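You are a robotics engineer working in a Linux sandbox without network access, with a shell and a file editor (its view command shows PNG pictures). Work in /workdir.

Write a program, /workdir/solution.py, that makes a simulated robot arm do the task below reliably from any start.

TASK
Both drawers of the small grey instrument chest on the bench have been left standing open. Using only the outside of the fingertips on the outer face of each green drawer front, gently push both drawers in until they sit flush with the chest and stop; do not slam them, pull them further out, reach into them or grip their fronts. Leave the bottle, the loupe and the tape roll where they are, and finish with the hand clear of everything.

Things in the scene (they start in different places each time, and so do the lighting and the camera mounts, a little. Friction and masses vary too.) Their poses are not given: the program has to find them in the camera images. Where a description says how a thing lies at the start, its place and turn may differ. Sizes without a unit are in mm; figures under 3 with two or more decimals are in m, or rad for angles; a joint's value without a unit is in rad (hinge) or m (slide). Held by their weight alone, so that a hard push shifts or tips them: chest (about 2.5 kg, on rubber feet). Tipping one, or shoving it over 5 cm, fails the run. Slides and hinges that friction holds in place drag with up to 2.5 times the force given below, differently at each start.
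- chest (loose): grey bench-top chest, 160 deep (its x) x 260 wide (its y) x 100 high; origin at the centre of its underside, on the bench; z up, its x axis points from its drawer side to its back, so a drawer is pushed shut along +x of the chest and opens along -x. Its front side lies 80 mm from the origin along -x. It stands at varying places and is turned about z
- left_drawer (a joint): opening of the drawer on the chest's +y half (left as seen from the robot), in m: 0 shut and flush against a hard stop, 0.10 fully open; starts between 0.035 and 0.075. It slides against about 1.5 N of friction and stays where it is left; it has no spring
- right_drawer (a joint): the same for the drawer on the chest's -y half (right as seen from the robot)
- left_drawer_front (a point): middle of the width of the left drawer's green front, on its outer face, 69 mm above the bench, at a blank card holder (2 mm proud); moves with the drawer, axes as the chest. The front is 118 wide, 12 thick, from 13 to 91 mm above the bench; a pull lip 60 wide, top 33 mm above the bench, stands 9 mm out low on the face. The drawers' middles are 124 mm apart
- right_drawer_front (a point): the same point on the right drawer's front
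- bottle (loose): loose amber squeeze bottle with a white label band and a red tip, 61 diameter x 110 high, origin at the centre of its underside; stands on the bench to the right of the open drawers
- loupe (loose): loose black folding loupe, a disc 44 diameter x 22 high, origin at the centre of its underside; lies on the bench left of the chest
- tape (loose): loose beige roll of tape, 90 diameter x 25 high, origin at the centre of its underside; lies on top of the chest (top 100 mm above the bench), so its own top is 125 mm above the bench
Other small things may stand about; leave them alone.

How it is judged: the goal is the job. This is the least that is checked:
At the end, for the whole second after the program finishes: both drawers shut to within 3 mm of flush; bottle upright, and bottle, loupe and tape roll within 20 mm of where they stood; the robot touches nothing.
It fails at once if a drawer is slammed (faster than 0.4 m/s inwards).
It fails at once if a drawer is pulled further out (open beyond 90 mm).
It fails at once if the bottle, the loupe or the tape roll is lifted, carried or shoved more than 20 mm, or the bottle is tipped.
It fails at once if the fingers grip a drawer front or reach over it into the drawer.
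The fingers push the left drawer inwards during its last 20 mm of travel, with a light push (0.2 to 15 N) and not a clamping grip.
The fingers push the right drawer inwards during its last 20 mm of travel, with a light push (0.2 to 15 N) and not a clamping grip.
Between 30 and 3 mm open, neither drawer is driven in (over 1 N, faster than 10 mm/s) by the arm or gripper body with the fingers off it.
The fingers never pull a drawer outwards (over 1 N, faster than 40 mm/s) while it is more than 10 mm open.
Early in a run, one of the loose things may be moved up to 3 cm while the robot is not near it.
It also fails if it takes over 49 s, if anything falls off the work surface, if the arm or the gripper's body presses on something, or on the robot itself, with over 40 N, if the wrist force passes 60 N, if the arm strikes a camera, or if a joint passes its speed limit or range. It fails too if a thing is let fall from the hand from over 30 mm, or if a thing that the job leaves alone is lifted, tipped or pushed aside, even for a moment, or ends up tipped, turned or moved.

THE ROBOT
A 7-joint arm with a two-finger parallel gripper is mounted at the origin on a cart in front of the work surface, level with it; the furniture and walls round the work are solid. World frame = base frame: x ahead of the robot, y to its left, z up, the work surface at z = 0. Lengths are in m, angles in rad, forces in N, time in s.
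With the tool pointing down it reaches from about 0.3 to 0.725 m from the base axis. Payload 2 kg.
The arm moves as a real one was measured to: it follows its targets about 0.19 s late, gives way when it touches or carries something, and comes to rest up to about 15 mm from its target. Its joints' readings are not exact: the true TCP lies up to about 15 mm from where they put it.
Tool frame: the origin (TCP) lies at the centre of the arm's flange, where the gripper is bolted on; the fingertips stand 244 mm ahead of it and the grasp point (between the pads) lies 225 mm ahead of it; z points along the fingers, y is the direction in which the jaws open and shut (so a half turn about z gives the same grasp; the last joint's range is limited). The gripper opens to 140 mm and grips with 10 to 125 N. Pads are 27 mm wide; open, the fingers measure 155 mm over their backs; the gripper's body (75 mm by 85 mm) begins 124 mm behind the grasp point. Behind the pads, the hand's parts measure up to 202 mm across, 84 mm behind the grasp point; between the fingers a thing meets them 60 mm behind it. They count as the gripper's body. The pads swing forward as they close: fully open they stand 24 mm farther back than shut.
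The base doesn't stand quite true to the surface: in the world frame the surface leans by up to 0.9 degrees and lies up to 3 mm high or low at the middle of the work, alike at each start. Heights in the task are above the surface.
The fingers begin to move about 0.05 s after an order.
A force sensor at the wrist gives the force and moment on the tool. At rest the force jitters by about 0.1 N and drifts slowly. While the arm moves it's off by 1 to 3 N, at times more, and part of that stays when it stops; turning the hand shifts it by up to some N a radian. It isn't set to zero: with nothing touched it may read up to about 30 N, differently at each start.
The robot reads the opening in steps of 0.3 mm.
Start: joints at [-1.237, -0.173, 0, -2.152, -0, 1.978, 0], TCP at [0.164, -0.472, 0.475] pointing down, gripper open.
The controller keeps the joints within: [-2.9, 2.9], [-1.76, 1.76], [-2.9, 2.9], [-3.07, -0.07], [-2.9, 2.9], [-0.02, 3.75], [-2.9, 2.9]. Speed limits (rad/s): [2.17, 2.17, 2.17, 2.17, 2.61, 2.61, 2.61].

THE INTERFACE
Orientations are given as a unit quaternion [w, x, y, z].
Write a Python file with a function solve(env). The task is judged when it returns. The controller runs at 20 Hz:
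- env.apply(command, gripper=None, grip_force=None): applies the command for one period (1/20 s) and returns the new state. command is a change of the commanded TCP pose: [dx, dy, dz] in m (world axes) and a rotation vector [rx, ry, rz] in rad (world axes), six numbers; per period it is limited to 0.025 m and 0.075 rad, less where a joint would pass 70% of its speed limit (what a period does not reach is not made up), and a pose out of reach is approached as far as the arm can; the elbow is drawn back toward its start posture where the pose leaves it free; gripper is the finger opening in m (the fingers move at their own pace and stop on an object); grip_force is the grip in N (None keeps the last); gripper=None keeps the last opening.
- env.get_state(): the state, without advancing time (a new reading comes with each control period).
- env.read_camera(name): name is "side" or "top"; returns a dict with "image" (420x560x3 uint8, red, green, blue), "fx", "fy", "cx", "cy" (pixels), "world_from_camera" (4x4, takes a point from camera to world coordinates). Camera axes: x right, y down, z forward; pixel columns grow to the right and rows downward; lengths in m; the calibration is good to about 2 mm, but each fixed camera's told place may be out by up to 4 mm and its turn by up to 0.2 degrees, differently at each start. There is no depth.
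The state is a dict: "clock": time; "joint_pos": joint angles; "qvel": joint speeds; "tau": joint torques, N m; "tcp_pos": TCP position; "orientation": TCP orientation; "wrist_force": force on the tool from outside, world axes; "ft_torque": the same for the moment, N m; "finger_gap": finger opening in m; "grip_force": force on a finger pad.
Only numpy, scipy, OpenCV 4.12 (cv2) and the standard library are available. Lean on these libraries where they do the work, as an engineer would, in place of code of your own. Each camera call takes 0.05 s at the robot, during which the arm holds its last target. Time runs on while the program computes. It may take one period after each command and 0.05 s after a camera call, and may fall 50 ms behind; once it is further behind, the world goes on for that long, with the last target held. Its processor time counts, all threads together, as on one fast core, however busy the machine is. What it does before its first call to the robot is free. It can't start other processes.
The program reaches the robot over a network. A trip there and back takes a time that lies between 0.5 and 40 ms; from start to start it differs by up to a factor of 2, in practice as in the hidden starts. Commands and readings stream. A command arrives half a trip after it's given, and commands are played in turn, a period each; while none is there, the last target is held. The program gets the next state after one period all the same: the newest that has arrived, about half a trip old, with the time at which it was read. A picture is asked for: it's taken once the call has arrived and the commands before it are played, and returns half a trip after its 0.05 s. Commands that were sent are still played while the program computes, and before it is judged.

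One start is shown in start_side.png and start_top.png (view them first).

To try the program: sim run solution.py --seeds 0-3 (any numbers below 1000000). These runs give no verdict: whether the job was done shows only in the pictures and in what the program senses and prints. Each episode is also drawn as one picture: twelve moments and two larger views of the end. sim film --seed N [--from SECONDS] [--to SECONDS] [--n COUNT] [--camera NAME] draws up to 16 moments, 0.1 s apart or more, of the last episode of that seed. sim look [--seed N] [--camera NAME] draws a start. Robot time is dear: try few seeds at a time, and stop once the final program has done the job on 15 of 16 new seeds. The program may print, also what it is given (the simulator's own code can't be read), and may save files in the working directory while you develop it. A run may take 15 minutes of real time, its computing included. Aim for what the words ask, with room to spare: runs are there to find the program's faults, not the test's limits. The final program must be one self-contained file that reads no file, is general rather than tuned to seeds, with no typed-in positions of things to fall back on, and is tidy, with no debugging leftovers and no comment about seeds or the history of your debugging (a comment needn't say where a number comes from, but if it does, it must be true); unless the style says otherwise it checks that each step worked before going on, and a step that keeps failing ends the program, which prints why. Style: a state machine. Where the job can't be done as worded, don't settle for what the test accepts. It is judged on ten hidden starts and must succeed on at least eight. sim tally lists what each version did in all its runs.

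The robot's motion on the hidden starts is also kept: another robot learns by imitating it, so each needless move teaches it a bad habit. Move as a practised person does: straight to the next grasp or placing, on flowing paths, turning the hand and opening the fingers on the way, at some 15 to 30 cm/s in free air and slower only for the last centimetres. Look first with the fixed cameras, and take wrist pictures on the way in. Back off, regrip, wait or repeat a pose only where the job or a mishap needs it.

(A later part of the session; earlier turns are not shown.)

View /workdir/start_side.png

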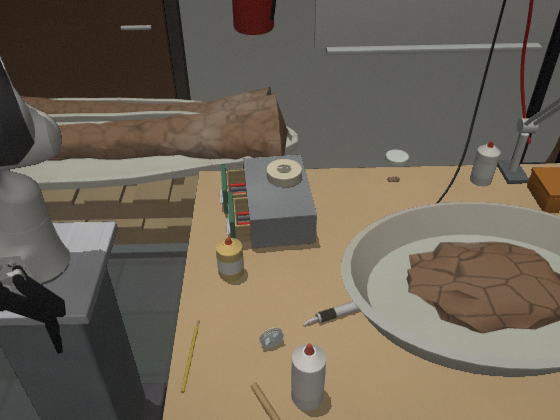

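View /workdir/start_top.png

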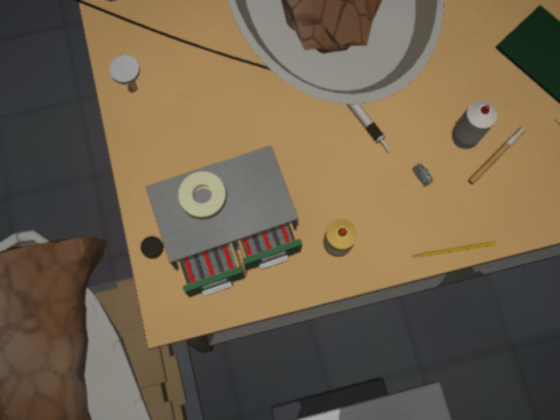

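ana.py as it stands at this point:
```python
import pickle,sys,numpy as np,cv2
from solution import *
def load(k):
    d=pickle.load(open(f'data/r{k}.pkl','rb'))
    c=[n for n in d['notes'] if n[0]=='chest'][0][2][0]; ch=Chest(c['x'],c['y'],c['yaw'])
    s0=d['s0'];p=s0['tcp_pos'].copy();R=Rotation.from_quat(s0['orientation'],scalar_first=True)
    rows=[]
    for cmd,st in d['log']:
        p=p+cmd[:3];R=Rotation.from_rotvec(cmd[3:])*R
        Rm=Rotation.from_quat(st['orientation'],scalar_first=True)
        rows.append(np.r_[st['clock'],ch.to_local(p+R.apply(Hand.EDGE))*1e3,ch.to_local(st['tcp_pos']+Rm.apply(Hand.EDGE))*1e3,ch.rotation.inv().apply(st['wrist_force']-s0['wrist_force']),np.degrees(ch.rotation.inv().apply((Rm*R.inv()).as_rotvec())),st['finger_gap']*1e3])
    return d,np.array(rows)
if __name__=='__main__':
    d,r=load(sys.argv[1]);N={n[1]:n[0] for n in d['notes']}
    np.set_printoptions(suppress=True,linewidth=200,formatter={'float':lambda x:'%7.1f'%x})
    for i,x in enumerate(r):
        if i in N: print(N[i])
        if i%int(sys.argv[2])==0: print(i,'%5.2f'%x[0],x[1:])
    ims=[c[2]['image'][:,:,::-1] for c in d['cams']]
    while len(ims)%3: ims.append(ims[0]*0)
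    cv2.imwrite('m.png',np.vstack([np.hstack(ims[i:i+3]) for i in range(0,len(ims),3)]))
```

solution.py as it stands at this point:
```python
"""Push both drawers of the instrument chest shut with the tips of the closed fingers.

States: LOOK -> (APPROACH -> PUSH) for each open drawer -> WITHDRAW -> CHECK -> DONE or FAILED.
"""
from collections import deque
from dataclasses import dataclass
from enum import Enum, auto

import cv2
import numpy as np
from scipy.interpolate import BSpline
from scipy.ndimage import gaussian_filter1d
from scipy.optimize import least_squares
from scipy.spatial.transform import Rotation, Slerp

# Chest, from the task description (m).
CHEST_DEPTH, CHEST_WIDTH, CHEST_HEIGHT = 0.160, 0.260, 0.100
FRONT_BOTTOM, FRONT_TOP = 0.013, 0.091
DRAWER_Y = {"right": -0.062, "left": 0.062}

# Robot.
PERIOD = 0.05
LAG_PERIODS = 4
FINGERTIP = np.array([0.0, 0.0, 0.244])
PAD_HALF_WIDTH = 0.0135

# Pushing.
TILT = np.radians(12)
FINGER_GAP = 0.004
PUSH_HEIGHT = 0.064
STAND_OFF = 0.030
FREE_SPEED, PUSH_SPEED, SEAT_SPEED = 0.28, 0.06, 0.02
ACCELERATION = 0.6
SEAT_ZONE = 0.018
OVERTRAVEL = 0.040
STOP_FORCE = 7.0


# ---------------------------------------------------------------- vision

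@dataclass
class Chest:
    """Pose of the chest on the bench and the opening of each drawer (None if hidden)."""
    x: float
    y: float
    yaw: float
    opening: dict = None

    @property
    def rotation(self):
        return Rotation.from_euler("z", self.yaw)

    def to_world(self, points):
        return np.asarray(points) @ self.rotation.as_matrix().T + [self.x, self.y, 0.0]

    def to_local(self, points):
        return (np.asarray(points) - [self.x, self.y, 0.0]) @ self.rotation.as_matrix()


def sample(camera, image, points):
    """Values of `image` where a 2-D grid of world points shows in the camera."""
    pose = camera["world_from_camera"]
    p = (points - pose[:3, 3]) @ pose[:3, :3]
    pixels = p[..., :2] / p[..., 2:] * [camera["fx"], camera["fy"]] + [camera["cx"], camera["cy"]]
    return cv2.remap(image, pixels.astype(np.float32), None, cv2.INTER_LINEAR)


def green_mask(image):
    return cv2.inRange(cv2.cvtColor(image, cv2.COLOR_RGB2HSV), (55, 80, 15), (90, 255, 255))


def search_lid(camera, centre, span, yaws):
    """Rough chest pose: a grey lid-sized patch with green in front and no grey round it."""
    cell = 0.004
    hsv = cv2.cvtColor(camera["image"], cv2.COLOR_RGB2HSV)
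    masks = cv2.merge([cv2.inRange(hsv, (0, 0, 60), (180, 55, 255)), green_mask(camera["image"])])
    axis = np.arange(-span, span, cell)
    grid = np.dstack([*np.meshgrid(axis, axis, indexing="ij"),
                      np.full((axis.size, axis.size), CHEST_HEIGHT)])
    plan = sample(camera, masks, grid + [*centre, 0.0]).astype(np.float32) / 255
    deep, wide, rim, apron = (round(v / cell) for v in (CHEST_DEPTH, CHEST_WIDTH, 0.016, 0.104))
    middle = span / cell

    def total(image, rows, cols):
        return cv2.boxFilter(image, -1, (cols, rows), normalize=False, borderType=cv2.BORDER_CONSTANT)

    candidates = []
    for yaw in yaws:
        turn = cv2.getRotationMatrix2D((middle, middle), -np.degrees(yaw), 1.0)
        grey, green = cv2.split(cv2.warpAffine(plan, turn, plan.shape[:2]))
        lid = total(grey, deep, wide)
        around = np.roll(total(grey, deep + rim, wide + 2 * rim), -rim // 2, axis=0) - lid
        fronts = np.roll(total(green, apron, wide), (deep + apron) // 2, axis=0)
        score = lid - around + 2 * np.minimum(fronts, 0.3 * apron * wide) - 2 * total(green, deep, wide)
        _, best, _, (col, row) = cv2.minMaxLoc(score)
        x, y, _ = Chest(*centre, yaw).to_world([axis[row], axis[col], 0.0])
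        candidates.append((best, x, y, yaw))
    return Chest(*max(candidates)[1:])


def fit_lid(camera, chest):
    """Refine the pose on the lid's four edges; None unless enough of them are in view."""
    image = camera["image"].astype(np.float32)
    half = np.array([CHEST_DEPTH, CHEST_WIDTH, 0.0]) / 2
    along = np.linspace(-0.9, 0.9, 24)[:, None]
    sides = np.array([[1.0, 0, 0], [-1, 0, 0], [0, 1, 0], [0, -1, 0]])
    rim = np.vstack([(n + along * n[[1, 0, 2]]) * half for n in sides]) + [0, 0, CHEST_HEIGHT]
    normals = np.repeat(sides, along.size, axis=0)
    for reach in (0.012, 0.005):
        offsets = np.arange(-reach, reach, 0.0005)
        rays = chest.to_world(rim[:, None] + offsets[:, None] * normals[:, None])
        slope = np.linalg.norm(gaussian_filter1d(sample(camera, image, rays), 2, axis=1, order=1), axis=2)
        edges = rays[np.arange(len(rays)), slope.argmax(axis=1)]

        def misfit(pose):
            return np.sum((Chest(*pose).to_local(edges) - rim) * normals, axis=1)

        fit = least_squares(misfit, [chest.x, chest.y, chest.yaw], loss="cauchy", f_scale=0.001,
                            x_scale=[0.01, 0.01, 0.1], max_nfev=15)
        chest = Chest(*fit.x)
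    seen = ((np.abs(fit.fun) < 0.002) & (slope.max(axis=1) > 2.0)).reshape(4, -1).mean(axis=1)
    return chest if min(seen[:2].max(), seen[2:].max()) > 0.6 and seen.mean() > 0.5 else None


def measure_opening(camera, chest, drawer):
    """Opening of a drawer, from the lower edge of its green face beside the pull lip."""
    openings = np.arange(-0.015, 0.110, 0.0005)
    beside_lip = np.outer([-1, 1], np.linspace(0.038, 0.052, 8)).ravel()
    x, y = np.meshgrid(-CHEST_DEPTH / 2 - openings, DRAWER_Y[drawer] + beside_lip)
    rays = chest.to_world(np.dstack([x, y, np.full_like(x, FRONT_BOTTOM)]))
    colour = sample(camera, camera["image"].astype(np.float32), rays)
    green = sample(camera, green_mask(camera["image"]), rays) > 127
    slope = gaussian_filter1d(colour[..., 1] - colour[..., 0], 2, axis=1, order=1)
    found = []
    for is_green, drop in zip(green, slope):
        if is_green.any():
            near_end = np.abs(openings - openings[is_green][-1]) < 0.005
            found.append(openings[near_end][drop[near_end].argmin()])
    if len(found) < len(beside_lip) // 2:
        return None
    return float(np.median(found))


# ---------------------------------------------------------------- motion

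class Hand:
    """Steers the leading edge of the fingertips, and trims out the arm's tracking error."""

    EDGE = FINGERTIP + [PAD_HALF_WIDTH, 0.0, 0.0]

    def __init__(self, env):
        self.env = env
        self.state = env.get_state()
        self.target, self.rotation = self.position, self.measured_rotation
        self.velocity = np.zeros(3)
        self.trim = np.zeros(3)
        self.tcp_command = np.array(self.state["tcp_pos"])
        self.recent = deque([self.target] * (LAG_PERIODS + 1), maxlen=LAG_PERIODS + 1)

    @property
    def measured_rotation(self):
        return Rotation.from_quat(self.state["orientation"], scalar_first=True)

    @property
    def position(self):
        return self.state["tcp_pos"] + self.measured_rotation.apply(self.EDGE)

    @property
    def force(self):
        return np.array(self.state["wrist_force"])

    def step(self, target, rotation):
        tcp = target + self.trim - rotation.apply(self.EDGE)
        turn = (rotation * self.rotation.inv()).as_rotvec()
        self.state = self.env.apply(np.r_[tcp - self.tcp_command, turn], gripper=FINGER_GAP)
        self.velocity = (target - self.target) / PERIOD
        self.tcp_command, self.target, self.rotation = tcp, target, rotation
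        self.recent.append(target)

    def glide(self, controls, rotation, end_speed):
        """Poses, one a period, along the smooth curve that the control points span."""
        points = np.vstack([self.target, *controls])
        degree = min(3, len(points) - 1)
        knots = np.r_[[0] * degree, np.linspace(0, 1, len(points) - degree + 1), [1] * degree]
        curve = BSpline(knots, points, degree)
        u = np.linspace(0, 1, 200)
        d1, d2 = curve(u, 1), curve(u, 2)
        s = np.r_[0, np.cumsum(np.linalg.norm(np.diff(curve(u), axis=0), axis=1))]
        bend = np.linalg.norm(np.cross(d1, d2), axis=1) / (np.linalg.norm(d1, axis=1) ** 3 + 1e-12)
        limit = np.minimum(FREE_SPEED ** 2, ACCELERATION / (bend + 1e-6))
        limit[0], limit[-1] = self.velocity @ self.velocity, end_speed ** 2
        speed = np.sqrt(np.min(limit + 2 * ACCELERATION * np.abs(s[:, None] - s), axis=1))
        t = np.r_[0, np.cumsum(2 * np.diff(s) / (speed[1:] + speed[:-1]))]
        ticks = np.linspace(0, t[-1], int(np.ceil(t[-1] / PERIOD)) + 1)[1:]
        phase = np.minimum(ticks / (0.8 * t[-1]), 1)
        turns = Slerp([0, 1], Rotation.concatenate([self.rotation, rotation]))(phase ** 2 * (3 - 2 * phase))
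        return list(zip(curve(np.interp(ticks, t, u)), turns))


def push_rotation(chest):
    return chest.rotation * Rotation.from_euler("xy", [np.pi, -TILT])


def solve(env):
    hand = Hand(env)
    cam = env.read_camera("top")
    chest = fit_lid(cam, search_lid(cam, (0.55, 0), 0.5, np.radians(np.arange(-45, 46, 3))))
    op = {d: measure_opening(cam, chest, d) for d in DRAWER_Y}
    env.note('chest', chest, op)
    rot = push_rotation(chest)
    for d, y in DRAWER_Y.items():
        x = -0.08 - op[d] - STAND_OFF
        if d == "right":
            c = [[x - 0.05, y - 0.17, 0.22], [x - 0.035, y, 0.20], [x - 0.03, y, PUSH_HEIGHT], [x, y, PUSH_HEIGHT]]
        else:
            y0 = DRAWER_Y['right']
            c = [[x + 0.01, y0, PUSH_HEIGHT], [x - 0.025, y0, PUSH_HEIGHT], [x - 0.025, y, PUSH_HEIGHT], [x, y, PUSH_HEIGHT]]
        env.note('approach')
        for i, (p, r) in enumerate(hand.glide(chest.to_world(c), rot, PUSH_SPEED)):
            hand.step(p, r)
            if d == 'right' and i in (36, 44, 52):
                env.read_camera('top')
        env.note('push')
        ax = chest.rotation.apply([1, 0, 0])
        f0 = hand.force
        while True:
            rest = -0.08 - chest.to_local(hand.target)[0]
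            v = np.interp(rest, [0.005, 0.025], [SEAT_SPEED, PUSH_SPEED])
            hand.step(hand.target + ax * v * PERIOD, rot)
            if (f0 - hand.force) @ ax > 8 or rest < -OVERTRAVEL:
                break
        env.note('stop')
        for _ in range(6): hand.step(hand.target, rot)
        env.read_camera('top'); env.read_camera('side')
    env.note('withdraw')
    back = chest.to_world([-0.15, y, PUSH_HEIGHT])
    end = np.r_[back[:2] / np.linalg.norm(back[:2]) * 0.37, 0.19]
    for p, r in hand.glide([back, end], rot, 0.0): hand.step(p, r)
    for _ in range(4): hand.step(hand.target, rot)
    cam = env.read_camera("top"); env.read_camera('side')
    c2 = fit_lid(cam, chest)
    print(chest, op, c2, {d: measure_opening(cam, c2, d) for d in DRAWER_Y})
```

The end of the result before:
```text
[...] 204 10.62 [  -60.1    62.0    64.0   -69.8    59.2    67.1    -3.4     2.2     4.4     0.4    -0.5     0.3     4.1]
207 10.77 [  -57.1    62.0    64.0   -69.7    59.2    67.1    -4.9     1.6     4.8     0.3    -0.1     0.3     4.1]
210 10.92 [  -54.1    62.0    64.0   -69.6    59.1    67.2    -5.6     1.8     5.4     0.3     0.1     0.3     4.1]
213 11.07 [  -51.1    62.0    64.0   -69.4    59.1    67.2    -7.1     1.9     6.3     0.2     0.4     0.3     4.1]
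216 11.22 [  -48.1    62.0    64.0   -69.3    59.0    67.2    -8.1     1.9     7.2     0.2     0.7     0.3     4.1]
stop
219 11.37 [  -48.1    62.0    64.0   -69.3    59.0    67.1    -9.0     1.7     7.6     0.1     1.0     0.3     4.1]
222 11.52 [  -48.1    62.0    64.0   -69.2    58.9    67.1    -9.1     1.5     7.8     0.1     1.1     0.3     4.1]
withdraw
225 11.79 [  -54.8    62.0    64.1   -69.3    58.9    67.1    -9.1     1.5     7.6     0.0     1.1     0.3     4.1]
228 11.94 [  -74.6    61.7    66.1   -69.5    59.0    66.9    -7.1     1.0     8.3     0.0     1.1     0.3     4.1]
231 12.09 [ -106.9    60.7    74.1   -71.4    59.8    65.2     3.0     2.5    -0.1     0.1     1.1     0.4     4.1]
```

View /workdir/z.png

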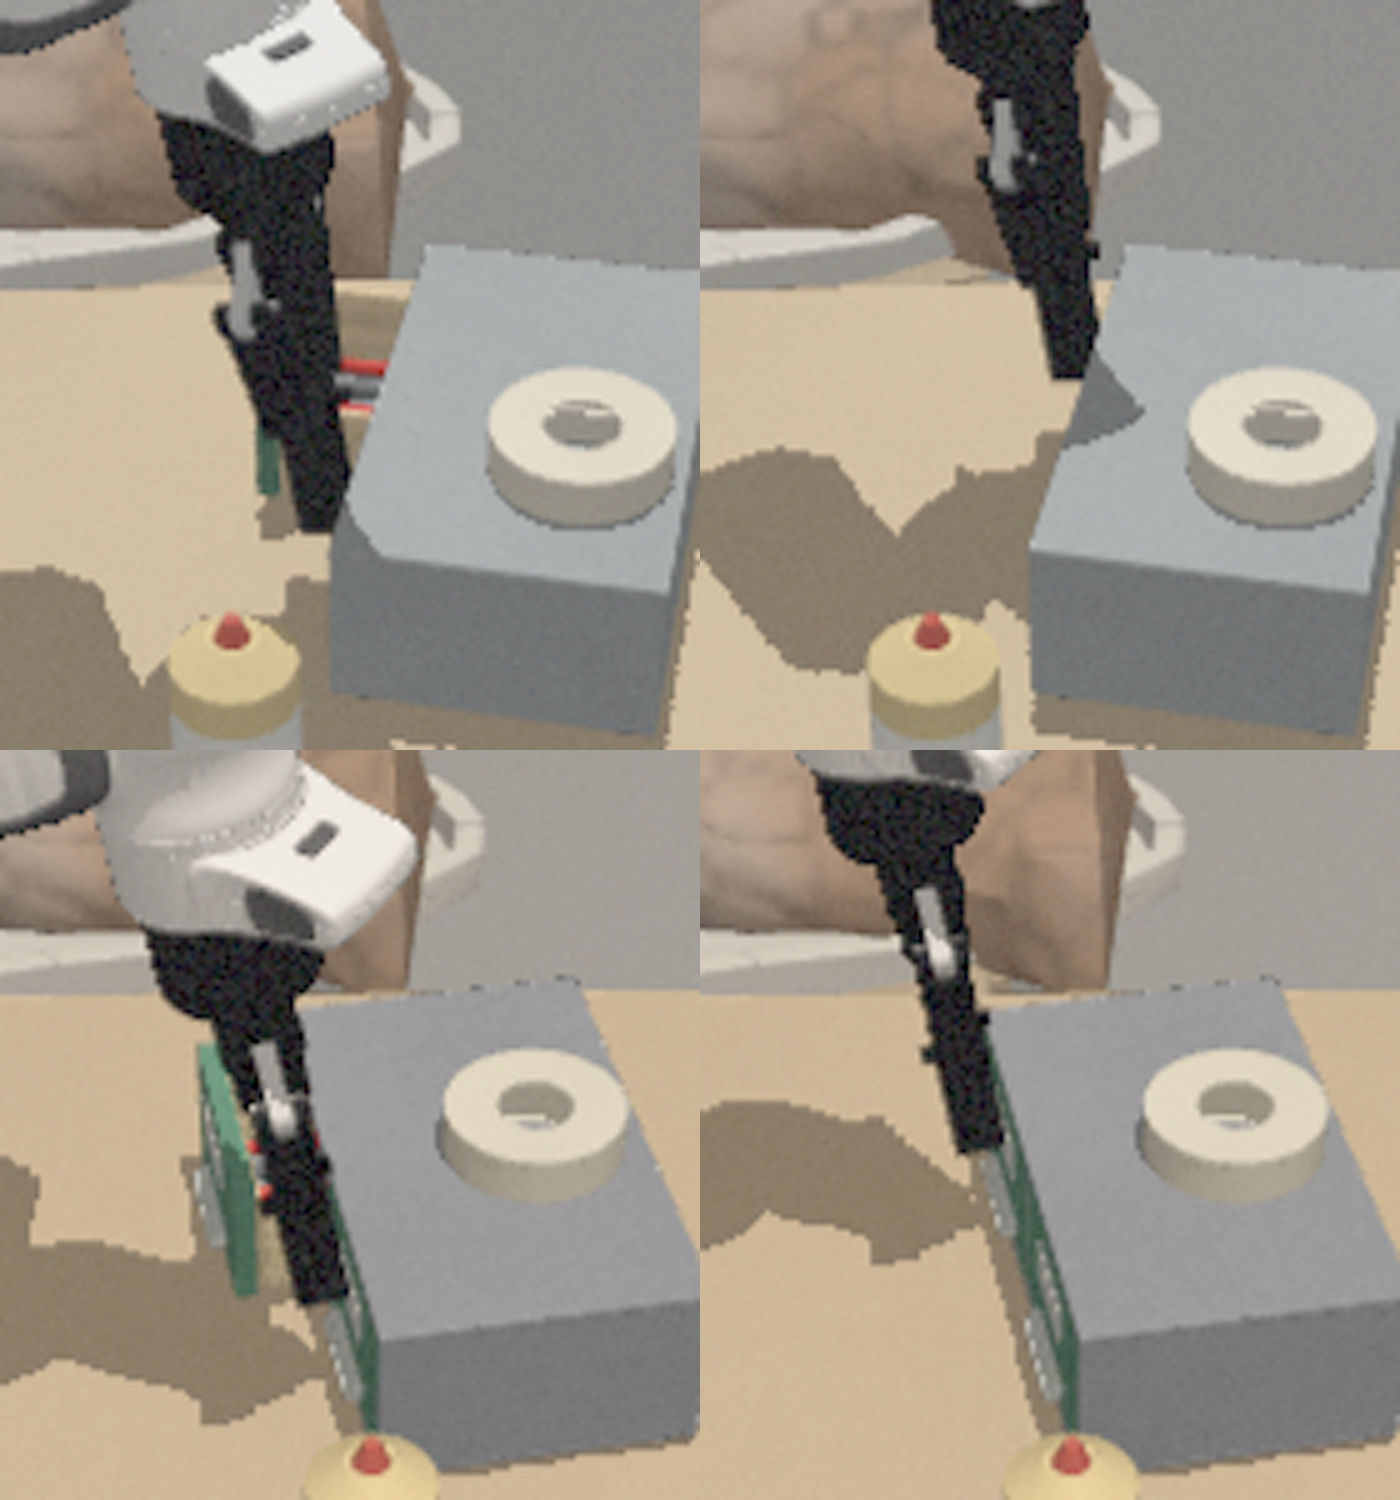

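```bash
cd /workdir; cp solution.py first.py; cat > solution.py <<'E'
"""Push both drawers of the instrument chest shut with the tips of the closed fingers.

LOOK -> (APPROACH -> PUSH) for each open drawer -> WITHDRAW -> LOOK -> DONE.
A mishap leads to WITHDRAW and a fresh LOOK; one that keeps coming back ends in FAILED.
Units are m, rad, N and s. Chest frame: x is the way a drawer shuts, y left, z up.
"""
from collections import deque
from dataclasses import dataclass
from enum import Enum, auto

import cv2
import numpy as np
from scipy.interpolate import BSpline
from scipy.ndimage import gaussian_filter1d
from scipy.optimize import least_squares
from scipy.spatial.transform import Rotation, Slerp

# The chest.
CHEST_DEPTH, CHEST_WIDTH, CHEST_HEIGHT = 0.160, 0.260, 0.100
FLUSH_X = -CHEST_DEPTH / 2
FRONT_BOTTOM = 0.013
DRAWER_Y = {"right": -0.062, "left": 0.062}     # in the order of pushing
SHUT_OPENING = 0.002

# The robot.
PERIOD = 0.05
FINGERTIP_EDGE = np.array([0.0135, 0.0, 0.244])  # the edge that pushes, in the tool frame
FINGER_GAP = 0.004                               # together, without squeezing

# Paths.
FREE_SPEED, PUSH_SPEED, SEAT_SPEED = 0.28, 0.06, 0.025
ACCELERATION = 0.6
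PUSH_HEIGHT = 0.062       # midway between the pull lip and the top of the front
TRAVEL_HEIGHT = 0.21      # well over the bottle
CLEAR_HEIGHT = 0.16
STAND_OFF = 0.030         # from a drawer front, where the straight push begins
SWING = 0.022             # further back from there, for moves down or across
RETREAT = 0.14            # back far enough for the top camera to see the fronts

# Checks.
STOP_FORCE = 6.0          # more than a drawer's friction
PUSH_FORCE_LIMIT = 11.0
BUMP_FORCE = 15.0
LINE_TOLERANCE = 0.020
STOP_TOLERANCE = 0.030
MAX_PICTURES, MAX_ROUNDS = 3, 3
LAST_ROUND_START = 32.0


# ---------------------------------------------------------------- vision

@dataclass
class Chest:
    """Pose of the chest on the bench."""
    x: float
    y: float
    yaw: float

    @property
    def rotation(self):
        return Rotation.from_euler("z", self.yaw)

    def to_world(self, points):
        return np.asarray(points) @ self.rotation.as_matrix().T + [self.x, self.y, 0.0]

    def to_local(self, points):
        return (np.asarray(points) - [self.x, self.y, 0.0]) @ self.rotation.as_matrix()


def sample(camera, image, points):
    """Values of `image` where a 2-D grid of world points shows in the camera."""
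    pose = camera["world_from_camera"]
    p = (points - pose[:3, 3]) @ pose[:3, :3]
    pixels = p[..., :2] / p[..., 2:] * [camera["fx"], camera["fy"]] + [camera["cx"], camera["cy"]]
    return cv2.remap(image, pixels.astype(np.float32), None, cv2.INTER_LINEAR)


def colour_masks(camera):
    """Masks of the grey and of the green pixels."""
    hsv = cv2.cvtColor(camera["image"], cv2.COLOR_RGB2HSV)
    return cv2.inRange(hsv, (0, 0, 60), (180, 55, 255)), cv2.inRange(hsv, (55, 80, 15), (90, 255, 255))


def box_sum(image, rows, cols):
    return cv2.boxFilter(image, -1, (cols, rows), normalize=False, borderType=cv2.BORDER_CONSTANT)


def search_lid(camera, centre, span, yaws):
    """Rough pose: the lid-sized grey patch with green in front of it and no grey round it."""
    cell = 0.004
    axis = np.arange(-span, span, cell)
    x, y = np.meshgrid(centre[0] + axis, centre[1] + axis, indexing="ij")
    grid = np.dstack([x, y, np.full_like(x, CHEST_HEIGHT)])
    plan = sample(camera, cv2.merge(colour_masks(camera)), grid).astype(np.float32) / 255
    deep, wide, rim, apron = (round(v / cell) for v in (CHEST_DEPTH, CHEST_WIDTH, 0.016, 0.104))
    candidates = []
    for yaw in yaws:
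        turn = cv2.getRotationMatrix2D((span / cell, span / cell), -np.degrees(yaw), 1.0)
        grey, green = cv2.split(cv2.warpAffine(plan, turn, plan.shape[:2]))
        lid = box_sum(grey, deep, wide)
        around = np.roll(box_sum(grey, deep + rim, wide + 2 * rim), -rim // 2, axis=0) - lid
        fronts = np.roll(box_sum(green, apron, wide), (deep + apron) // 2, axis=0)
        score = lid - around + 2 * (np.minimum(fronts, 0.3 * apron * wide) - box_sum(green, deep, wide))
        _, best, _, (col, row) = cv2.minMaxLoc(score)
        place = Chest(*centre, yaw).to_world([axis[row], axis[col], 0.0])
        candidates.append((best, place[0], place[1], yaw))
    return Chest(*max(candidates)[1:])


def fit_lid(camera, chest):
    """Refine a pose on the lid's four edges; None unless enough of them is found."""
    image = camera["image"].astype(np.float32)
    half = np.array([CHEST_DEPTH, CHEST_WIDTH, 0.0]) / 2
    along = np.linspace(-0.9, 0.9, 24)[:, None]
    sides = np.array([[1.0, 0, 0], [-1, 0, 0], [0, 1, 0], [0, -1, 0]])
    rim = np.vstack([(n + along * n[[1, 0, 2]]) * half for n in sides]) + [0, 0, CHEST_HEIGHT]
    normals = np.repeat(sides, along.size, axis=0)

    def misfit(pose, edges):
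        return np.sum((Chest(*pose).to_local(edges) - rim) * normals, axis=1)

    for reach in (0.012, 0.005):
        offsets = np.arange(-reach, reach, 0.0005)
        rays = chest.to_world(rim[:, None] + offsets[:, None] * normals[:, None])
        slope = np.linalg.norm(gaussian_filter1d(sample(camera, image, rays), 2, axis=1, order=1), axis=2)
        edges = rays[np.arange(len(rays)), slope.argmax(axis=1)]
        fit = least_squares(misfit, [chest.x, chest.y, chest.yaw], args=(edges,), loss="cauchy",
                            f_scale=0.001, x_scale=[0.01, 0.01, 0.1], max_nfev=15)
        chest = Chest(*fit.x)
    found = ((np.abs(fit.fun) < 0.002) & (slope.max(axis=1) > 2.0)).reshape(4, -1).mean(axis=1)
    return chest if min(found[:2].max(), found[2:].max(), found.mean()) > 0.6 else None


def find_chest(camera, last=None):
    """The chest, sought near its last pose if it has one, else in the whole picture."""
    if last is not None:
        rough = search_lid(camera, (last.x, last.y), 0.24, last.yaw + np.radians(np.arange(-12, 13, 3)))
    else:
        eye, gaze = camera["world_from_camera"][:3, 3], camera["world_from_camera"][:3, 2]
        middle = eye - gaze * eye[2] / gaze[2]
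        rough = search_lid(camera, middle[:2], 0.5, np.radians(np.arange(-45, 46, 3)))
    return fit_lid(camera, rough)


def measure_opening(camera, chest, drawer):
    """A drawer's opening, from the lower edge of its green face beside the lip; None if hidden."""
    openings = np.arange(-0.015, 0.110, 0.0005)
    beside_lip = np.outer([-1, 1], np.linspace(0.038, 0.052, 8)).ravel()
    x, y = np.meshgrid(FLUSH_X - openings, DRAWER_Y[drawer] + beside_lip)
    rays = chest.to_world(np.dstack([x, y, np.full_like(x, FRONT_BOTTOM)]))
    colour = sample(camera, camera["image"].astype(np.float32), rays)
    greens = sample(camera, colour_masks(camera)[1], rays) > 127
    slopes = gaussian_filter1d(colour[..., 1] - colour[..., 0], 2, axis=1, order=1)
    found = []
    for green, slope in zip(greens, slopes):
        if green.any():
            near_end = np.abs(openings - openings[green][-1]) < 0.005
            found.append(openings[near_end][slope[near_end].argmin()])
    return float(np.median(found)) if 2 * len(found) >= len(beside_lip) else None


# ---------------------------------------------------------------- motion

def ease(phase):
    """Smooth rise from 0 to 1 as the phase goes from 0 to 1."""
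    phase = np.clip(phase, 0.0, 1.0)
    return phase ** 2 * (3 - 2 * phase)


class Hand:
    """Steers the pushing edge of the fingertips, in world coordinates."""

    def __init__(self, env):
        self.env = env
        self.state = env.get_state()
        self.target, self.target_rotation = self.position, self.rotation
        self.speed = 0.0
        self.free_force = np.array(self.state["wrist_force"])

    @property
    def rotation(self):
        return Rotation.from_quat(self.state["orientation"], scalar_first=True)

    @property
    def position(self):
        return self.state["tcp_pos"] + self.rotation.apply(FINGERTIP_EDGE)

    @property
    def contact_force(self):
        return self.state["wrist_force"] - self.free_force

    def step(self, target, rotation):
        """Command one period's move."""
        move = target - self.target
        lever = rotation.apply(FINGERTIP_EDGE) - self.target_rotation.apply(FINGERTIP_EDGE)
        turn = (rotation * self.target_rotation.inv()).as_rotvec()
        self.state = self.env.apply(np.r_[move - lever, turn], gripper=FINGER_GAP)
        self.target, self.target_rotation = target, rotation
        self.speed = np.linalg.norm(move) / PERIOD

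    def plan(self, controls, rotation, end_speed):
        """Poses, one a period, along the B-spline from the present target over the control points."""
        points = np.vstack([self.target, controls])
        degree = min(3, len(points) - 1)
        knots = np.r_[[0] * degree, np.linspace(0, 1, len(points) - degree + 1), [1] * degree]
        curve = BSpline(knots, points, degree)
        u = np.linspace(0, 1, 200)
        tangent = curve(u, 1)
        length = np.r_[0, np.cumsum(np.linalg.norm(np.diff(curve(u), axis=0), axis=1))]
        bend = np.linalg.norm(np.cross(tangent, curve(u, 2)), axis=1) / np.linalg.norm(tangent, axis=1) ** 3
        squared_limit = ACCELERATION / np.maximum(bend, ACCELERATION / FREE_SPEED ** 2)
        squared_limit[[0, -1]] = self.speed ** 2, end_speed ** 2
        speed = np.sqrt(np.min(squared_limit + 2 * ACCELERATION * np.abs(length[:, None] - length), axis=1))
        time = np.r_[0, np.cumsum(2 * np.diff(length) / (speed[1:] + speed[:-1]))]
        ticks = np.linspace(0, time[-1], int(np.ceil(time[-1] / PERIOD)) + 1)[1:]
        turning = Slerp([0, 1], Rotation.concatenate([self.target_rotation, rotation]))
        return list(zip(curve(np.interp(ticks, time, u)), turning(ease(ticks / (0.8 * time[-1])))))

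    def follow(self, path, shift=0.0):
        """Play a path, easing in a shift of it; False if the hand bumps into something."""
        for i, (target, rotation) in enumerate(path, start=1):
            self.step(target + shift * ease(i / (0.7 * len(path))), rotation)
            if np.linalg.norm(self.contact_force) > BUMP_FORCE:
                return False
        return True


# ---------------------------------------------------------------- the job

class State(Enum):
    LOOK = auto()
    APPROACH = auto()
    PUSH = auto()
    WITHDRAW = auto()
    DONE = auto()
    FAILED = auto()


class DrawerCloser:
    """The state machine: each handler does its step, checks it and returns the next state."""

    def __init__(self, env):
        self.env = env
        self.hand = Hand(env)
        self.chest = None
        self.pending = {}       # opening of each drawer still to be pushed
        self.felt_stop = None   # chest x of the last drawer's stop, by the arm's own readings
        self.bumped = False
        self.rounds = 0
        self.outcome = ""

    def run(self):
        handlers = {State.LOOK: self.look, State.APPROACH: self.approach,
                    State.PUSH: self.push, State.WITHDRAW: self.withdraw}
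        state = State.LOOK
        while state in handlers:
            state = handlers[state]()
        print(f"{state.name}: {self.outcome}")

    @property
    def drawer(self):
        return next(iter(self.pending))

    @property
    def flush_x(self):
        return FLUSH_X if self.felt_stop is None else self.felt_stop

    def mishap(self, what):
        print(f"{self.drawer} drawer: {what}")
        return State.WITHDRAW

    def look(self):
        """Find the chest and see which drawers stand open."""
        for _ in range(MAX_PICTURES):
            camera = self.env.read_camera("top")
            self.chest = find_chest(camera, self.chest)
            if self.chest is not None:
                openings = {d: measure_opening(camera, self.chest, d) for d in DRAWER_Y}
                if None not in openings.values():
                    break
        else:
            self.outcome = "the top camera does not show the chest with both drawer fronts"
            return State.FAILED

        seen = ", ".join(f"{d} {1000 * opening:.1f} mm" for d, opening in openings.items())
        self.pending = {d: opening for d, opening in openings.items() if opening > SHUT_OPENING}
        if not self.pending:
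            self.outcome = f"both drawers are shut ({seen})"
            return State.DONE
        if self.rounds == MAX_ROUNDS or self.hand.state["clock"] > LAST_ROUND_START:
            self.outcome = f"not shut after {self.rounds} rounds of pushing ({seen})"
            return State.FAILED
        self.rounds += 1
        self.felt_stop = None
        return State.APPROACH

    def approach(self):
        """Sweep the fingertips to just before the drawer, arriving at pushing speed."""
        here = self.chest.to_local(self.hand.target)
        y = DRAWER_Y[self.drawer]
        start = np.array([self.flush_x - self.pending[self.drawer] - STAND_OFF, y, PUSH_HEIGHT])
        lane_x = self.flush_x - max(self.pending.values()) - STAND_OFF - SWING
        # The fingers lean forward so that only their tips touch; less so near the base,
        # where leaning would fold the elbow to its limit.
        lean = np.interp(np.linalg.norm(self.chest.to_world(start)[:2]), [0.36, 0.42], np.radians([6, 12]))
        rotation = self.chest.rotation * Rotation.from_euler("xy", [np.pi, -lean])

        from_afar = abs(here[1]) > CHEST_WIDTH / 2
        if from_afar:
            corner = np.array([lane_x, y, TRAVEL_HEIGHT])
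            lead_in = corner + 0.17 * (here - corner) / np.linalg.norm(here - corner)
        else:
            corner = np.array([lane_x, here[1], PUSH_HEIGHT])
            lead_in = corner + 0.25 * (here - corner)
        controls = self.chest.to_world([lead_in, corner, [lane_x, y, PUSH_HEIGHT], start])
        path = self.hand.plan(controls, rotation, PUSH_SPEED)

        if not (self.fly_in(path) if from_afar else self.hand.follow(path)):
            self.bumped = True
            return self.mishap("the hand bumped into something on the way")
        return State.PUSH

    def fly_in(self, path):
        """Follow the path, with a last look before it dips, in case the chest has been moved."""
        dip = next(i for i, (target, _) in enumerate(path) if target[2] < CLEAR_HEIGHT)
        if not self.hand.follow(path[:dip]):
            return False
        goal = path[-1][0]
        local_goal = self.chest.to_local(goal)
        self.chest = find_chest(self.env.read_camera("top"), self.chest) or self.chest
        return self.hand.follow(path[dip:], shift=self.chest.to_world(local_goal) - goal)

    def push(self):
        """Slide the drawer in, slowing near flush, until its stop holds the fingers back."""
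        hand, chest = self.hand, self.chest
        inward = chest.rotation.apply([1.0, 0.0, 0.0])
        doubt = 0.015 if self.felt_stop is None else 0.004

        def advance():
            to_go = self.flush_x - chest.to_local(hand.position)[0]
            speed = np.interp(to_go - doubt, [0.0, 0.02], [SEAT_SPEED, PUSH_SPEED])
            hand.step(hand.target + inward * speed * PERIOD, hand.target_rotation)

        # The force sensor is zeroed on the move, while the fingers are still short of the front.
        run_in = []
        for _ in range(6):
            advance()
            run_in.append(hand.state["wrist_force"])
        hand.free_force = np.median(run_in, axis=0)

        places, forces = deque(maxlen=4), deque(maxlen=2)
        for _ in range(round(8.0 / PERIOD)):
            advance()
            x, y, z = chest.to_local(hand.position)
            places.append(x)
            forces.append(hand.contact_force)
            force = np.mean(forces, axis=0)
            stalled = places[-1] - places[0] < 0.3 * hand.speed * PERIOD * (len(places) - 1)
            if (stalled and -force @ inward > STOP_FORCE) or np.linalg.norm(force) > PUSH_FORCE_LIMIT:
                break
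            if np.hypot(y - DRAWER_Y[self.drawer], z - PUSH_HEIGHT) > LINE_TOLERANCE:
                return self.mishap("the fingers left the line of the push")
            if x > FLUSH_X + STOP_TOLERANCE:
                return self.mishap("no stop was felt where it should be")
        else:
            return self.mishap("the arm made no headway")
        if x < FLUSH_X - STOP_TOLERANCE:
            return self.mishap("it stuck well short of flush")

        self.felt_stop = x
        del self.pending[self.drawer]
        return State.APPROACH if self.pending else State.WITHDRAW

    def withdraw(self):
        """Draw back and up, out of the top camera's way; after a bump, go up first."""
        here = self.chest.to_local(self.hand.position)
        away = [0.0, 0.0, 0.08] if self.bumped else [-0.07, 0.0, 0.0]
        end = [here[0] - RETREAT, here[1], max(here[2] + away[2], CLEAR_HEIGHT)]
        self.bumped = False
        for pose in self.hand.plan(self.chest.to_world([here + away, end]), self.hand.target_rotation, 0.0):
            self.hand.step(*pose)
        if np.linalg.norm(self.hand.contact_force) > BUMP_FORCE:
            self.outcome = "the hand is still pressing on something after drawing back"
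            return State.FAILED
        return State.LOOK


def solve(env):
    DrawerCloser(env).run()
E
cat > harness.txt <<'E'

def solve(env):
    import pickle
    class P:
        def __init__(s): s.log=[]; s.cams=[]; s.notes=[]
        def get_state(s): return env.get_state()
        def apply(s,c,**k):
            st=env.apply(c,**k); s.log.append((np.array(c),st)); return st
        def read_camera(s,n):
            c=env.read_camera(n); s.cams.append((n,len(s.log),c))
            return TAMPER(c,len(s.cams)) if 'TAMPER' in globals() else c
    p=P(); s0=env.get_state(); job=DrawerCloser(p)
    def wrap(n):
        f=getattr(job,n)
        def g():
            i=len(p.log); r=f()
            p.notes.append((n,i,len(p.log),dict(job.chest.__dict__) if job.chest else None,dict(job.pending),job.felt_stop,job.hand.free_force.copy())); return r
        setattr(job,n,g)
    for n in ('look','approach','push','withdraw'): wrap(n)
    try: job.run()
    finally:
        key=TAG+'%06d'%(abs(p.cams[0][2]['world_from_camera'][0,3])*1e8%1e6)
        print('log',key)
        pickle.dump(dict(s0=s0,log=p.log,cams=p.cams,notes=p.notes),open(f'/workdir/data/{key}.pkl','wb'))
E
cat > ana.py <<'E'
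import pickle,sys,glob,numpy as np,cv2
from solution import *
def load(f):
    d=pickle.load(open(f,'rb'))
    ch=Chest(**d['notes'][-1][3])
    s0=d['s0'];p=s0['tcp_pos'].copy();R=Rotation.from_quat(s0['orientation'],scalar_first=True)
    rows=[]
    for cmd,st in d['log']:
        p=p+cmd[:3];R=Rotation.from_rotvec(cmd[3:])*R
        Rm=Rotation.from_quat(st['orientation'],scalar_first=True)
        rows.append(np.r_[st['clock'],ch.to_local(p+R.apply(FINGERTIP_EDGE))*1e3,ch.to_local(st['tcp_pos']+Rm.apply(FINGERTIP_EDGE))*1e3,ch.rotation.inv().apply(st['wrist_force']-s0['wrist_force'])])
    return d,np.array(rows),ch
np.set_printoptions(suppress=True,linewidth=200,precision=1)
if __name__=='__main__':
  ims=[]
  for f in sorted(glob.glob(f'data/{sys.argv[1]}*.pkl')):
    d,r,ch=load(f);n0=d['notes'][0];q=np.array([s['joint_pos'] for _,s in d['log']])
    c0=Chest(**n0[3]);c1=Chest(**d['notes'][1][3])
    print(f,'chest',np.array([c0.x*1e3,c0.y*1e3,np.degrees(c0.yaw)]),{k:round(v*1e3) for k,v in n0[4].items()},'relook',np.array([c1.x-c0.x,c1.y-c0.y])*1e3,'end',np.array([ch.x-c1.x,ch.y-c1.y])*1e3,'q4min %.2f q6max %.2f'%(q[:,3].min(),q[:,5].max()))
    for n in d['notes']:
        if n[0]=='push':
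            i,j=n[1:3];f0=ch.rotation.inv().apply(n[6]-d['s0']['wrist_force']);F=r[:,7:]-f0
            sl=[k for k in range(i,j) if 5<r[j-1,4]-r[k,4]<20]
            print('   push %.1fs stop'%((j-i)*.05),r[j-1,4:7],'zero at x %.0f'%r[i+5,4],'slide',np.median(F[sl],0) if sl else None,'max pre %.1f'%max([0]+[-F[k:k+2,0].mean() for k in range(i+6,j) if r[j-1,4]-r[k,4]>3]),'peak x %.1f norm %.1f'%(-F[i:j+8,0].min(),np.linalg.norm(F[i:j+8],axis=1).max()),'offline %.0f'%np.hypot(abs(r[i+6:j,5])-62,r[i+6:j,6]-62).max())
    cs=[c[2]['image'][60:330,90:430,::-1] for c in d['cams']];ims.append(np.hstack([cs[0],cs[1],cs[-1]]))
    if len(sys.argv)>2:
        for i,x in enumerate(r):
            if i%int(sys.argv[2])==0: print(i,x)
  if len(ims)%2: ims.append(ims[0]*0)
  cv2.imwrite('m.png',np.vstack([np.hstack(ims[i:i+2]) for i in range(0,len(ims),2)]))
E
(cat solution.py harness.txt; echo "TAG='a'") > dev.py; sim run dev.py --seeds 2-7; python3 ana.py a
```

View /workdir/m.png

```text
seed 2: ran (11.54 s)
  peaks (forces smoothed over 0.04 s; joint_speed as a share of its limit): {'wrist_N': 10.14, 'joint_speed': 0.38}
  printed:
    DONE: both drawers are shut (right -0.7 mm, left 0.0 mm)
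    log a623817
seed 3: ran (11.16 s, 0.12 s of it while the program computed)
  peaks (forces smoothed over 0.04 s; joint_speed as a share of its limit): {'wrist_N': 11.06, 'joint_speed': 0.44}
  printed:
    DONE: both drawers are shut (right -0.5 mm, left -0.5 mm)
    log a177143
seed 4: ran (11.52 s, 0.07 s of it while the program computed)
  peaks (forces smoothed over 0.04 s; joint_speed as a share of its limit): {'wrist_N': 13.14, 'joint_speed': 0.39}
  printed:
    DONE: both drawers are shut (right -1.0 mm, left -1.5 mm)
    log a381800
seed 5: ran (11.21 s, 0.06 s of it while the program computed)
  peaks (forces smoothed over 0.04 s; joint_speed as a share of its limit): {'wrist_N': 10.44, 'joint_speed': 0.4}
  printed:
    DONE: both drawers are shut (right -0.5 mm, left -1.5 mm)
    log a728764
seed 6: ran (11.52 s)
  peaks (forces smoothed over 0.04 s; joint_speed as a share of its limit): {'wrist_N': 11.18, 'joint_speed': 0.4}
  printed:
    FAILED: the top camera does not show the chest with both drawer fronts
    log a595851
seed 7: ran (11.63 s)
  peaks (forces smoothed over 0.04 s; joint_speed as a share of its limit): {'wrist_N': 9.88, 'joint_speed': 0.37}
  printed:
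    DONE: both drawers are shut (right -0.2 mm, left 0.0 mm)
    log a387409
seed 2 drawn, picture: /workdir/pics/film_22_2.png
seed 3 drawn, picture: /workdir/pics/film_22_3.png
seed 4 drawn, picture: /workdir/pics/film_22_4.png
seed 5 drawn, picture: /workdir/pics/film_22_5.png
seed 6 drawn, picture: /workdir/pics/film_22_6.png
seed 7 drawn, picture: /workdir/pics/film_22_7.png
6 run
data/a177143.pkl chest [586.3 155.3   0.6] {'right': 51, 'left': 38} relook [-0.  0.] end [ 0.2 -0. ] q4min -2.89 q6max 2.74
   push 2.4s stop [-72.  -64.   64.4] zero at x -162 slide [-3.3  0.9  3.8] max pre 4.0 peak x 8.4 norm 12.2 offline 3
   push 1.7s stop [-71.9  59.3  64.2] zero at x -134 slide [-3.9 -1.   2.6] max pre 4.6 peak x 9.3 norm 12.6 offline 4
data/a381800.pkl chest [564.1 125.6 -12.5] {'right': 48, 'left': 57} relook [ 0. -0.] end [-0.2  0.1] q4min -2.92 q6max 2.69
   push 2.5s stop [-65.8 -66.2  63.3] zero at x -156 slide [-2.9  0.8  2.3] max pre 3.5 peak x 11.8 norm 16.0 offline 6
   push 1.9s stop [-66.8  59.7  63.7] zero at x -148 slide [-2.7 -1.7  0.7] max pre 3.0 peak x 10.8 norm 15.0 offline 3
data/a387409.pkl chest [624.9 159.   -8.6] {'right': 69, 'left': 46} relook [-0. -0.] end [ 0. -0.] q4min -2.81 q6max 2.72
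   push 2.7s stop [-73.  -67.6  64.9] zero at x -179 slide [-2.4 -1.6  3.2] max pre 3.5 peak x 7.4 norm 10.6 offline 6
   push 1.8s stop [-72.8  61.   64.3] zero at x -144 slide [-2.5 -0.6  1.4] max pre 3.3 peak x 10.2 norm 14.0 offline 3
data/a595851.pkl chest [616.6 164.7  -4.7] {'right': 43, 'left': 58} relook [-0. -0.] end [-0.1  0. ] q4min -2.80 q6max 2.73
   push 2.1s stop [-73.3 -66.4  64.7] zero at x -154 slide [-3.  -0.8  3.4] max pre 3.8 peak x 7.4 norm 10.2 offline 5
   push 2.0s stop [-73.   59.9  64.7] zero at x -156 slide [-4.  -1.1  2. ] max pre 4.2 peak x 9.0 norm 10.7 offline 4
data/a623817.pkl chest [598.3 146.5 -12.3] {'right': 62, 'left': 57} relook [ 0. -0.] end [ 0.3 -0.1] q4min -2.85 q6max 2.71
   push 2.4s stop [-74.9 -66.3  64. ] zero at x -171 slide [-2.4 -0.1  2.3] max pre 3.7 peak x 8.5 norm 11.3 offline 6
   push 2.0s stop [-75.2  60.3  63.8] zero at x -155 slide [-2.5 -1.7  0.8] max pre 3.4 peak x 10.3 norm 13.2 offline 3
data/a728764.pkl chest [640.1  94.3  -7.3] {'right': 48, 'left': 35} relook [0.  0.1] end [ 0.1 -0.2] q4min -2.77 q6max 2.74
   push 2.6s stop [-69.4 -65.8  65. ] zero at x -161 slide [-3.  -0.6  2.5] max pre 3.3 peak x 7.4 norm 9.7 offline 5
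   push 1.6s stop [-69.4  61.4  64.4] zero at x -130 slide [-2.5  0.   0.8] max pre 2.9 peak x 7.5 norm 9.0 offline 3
```

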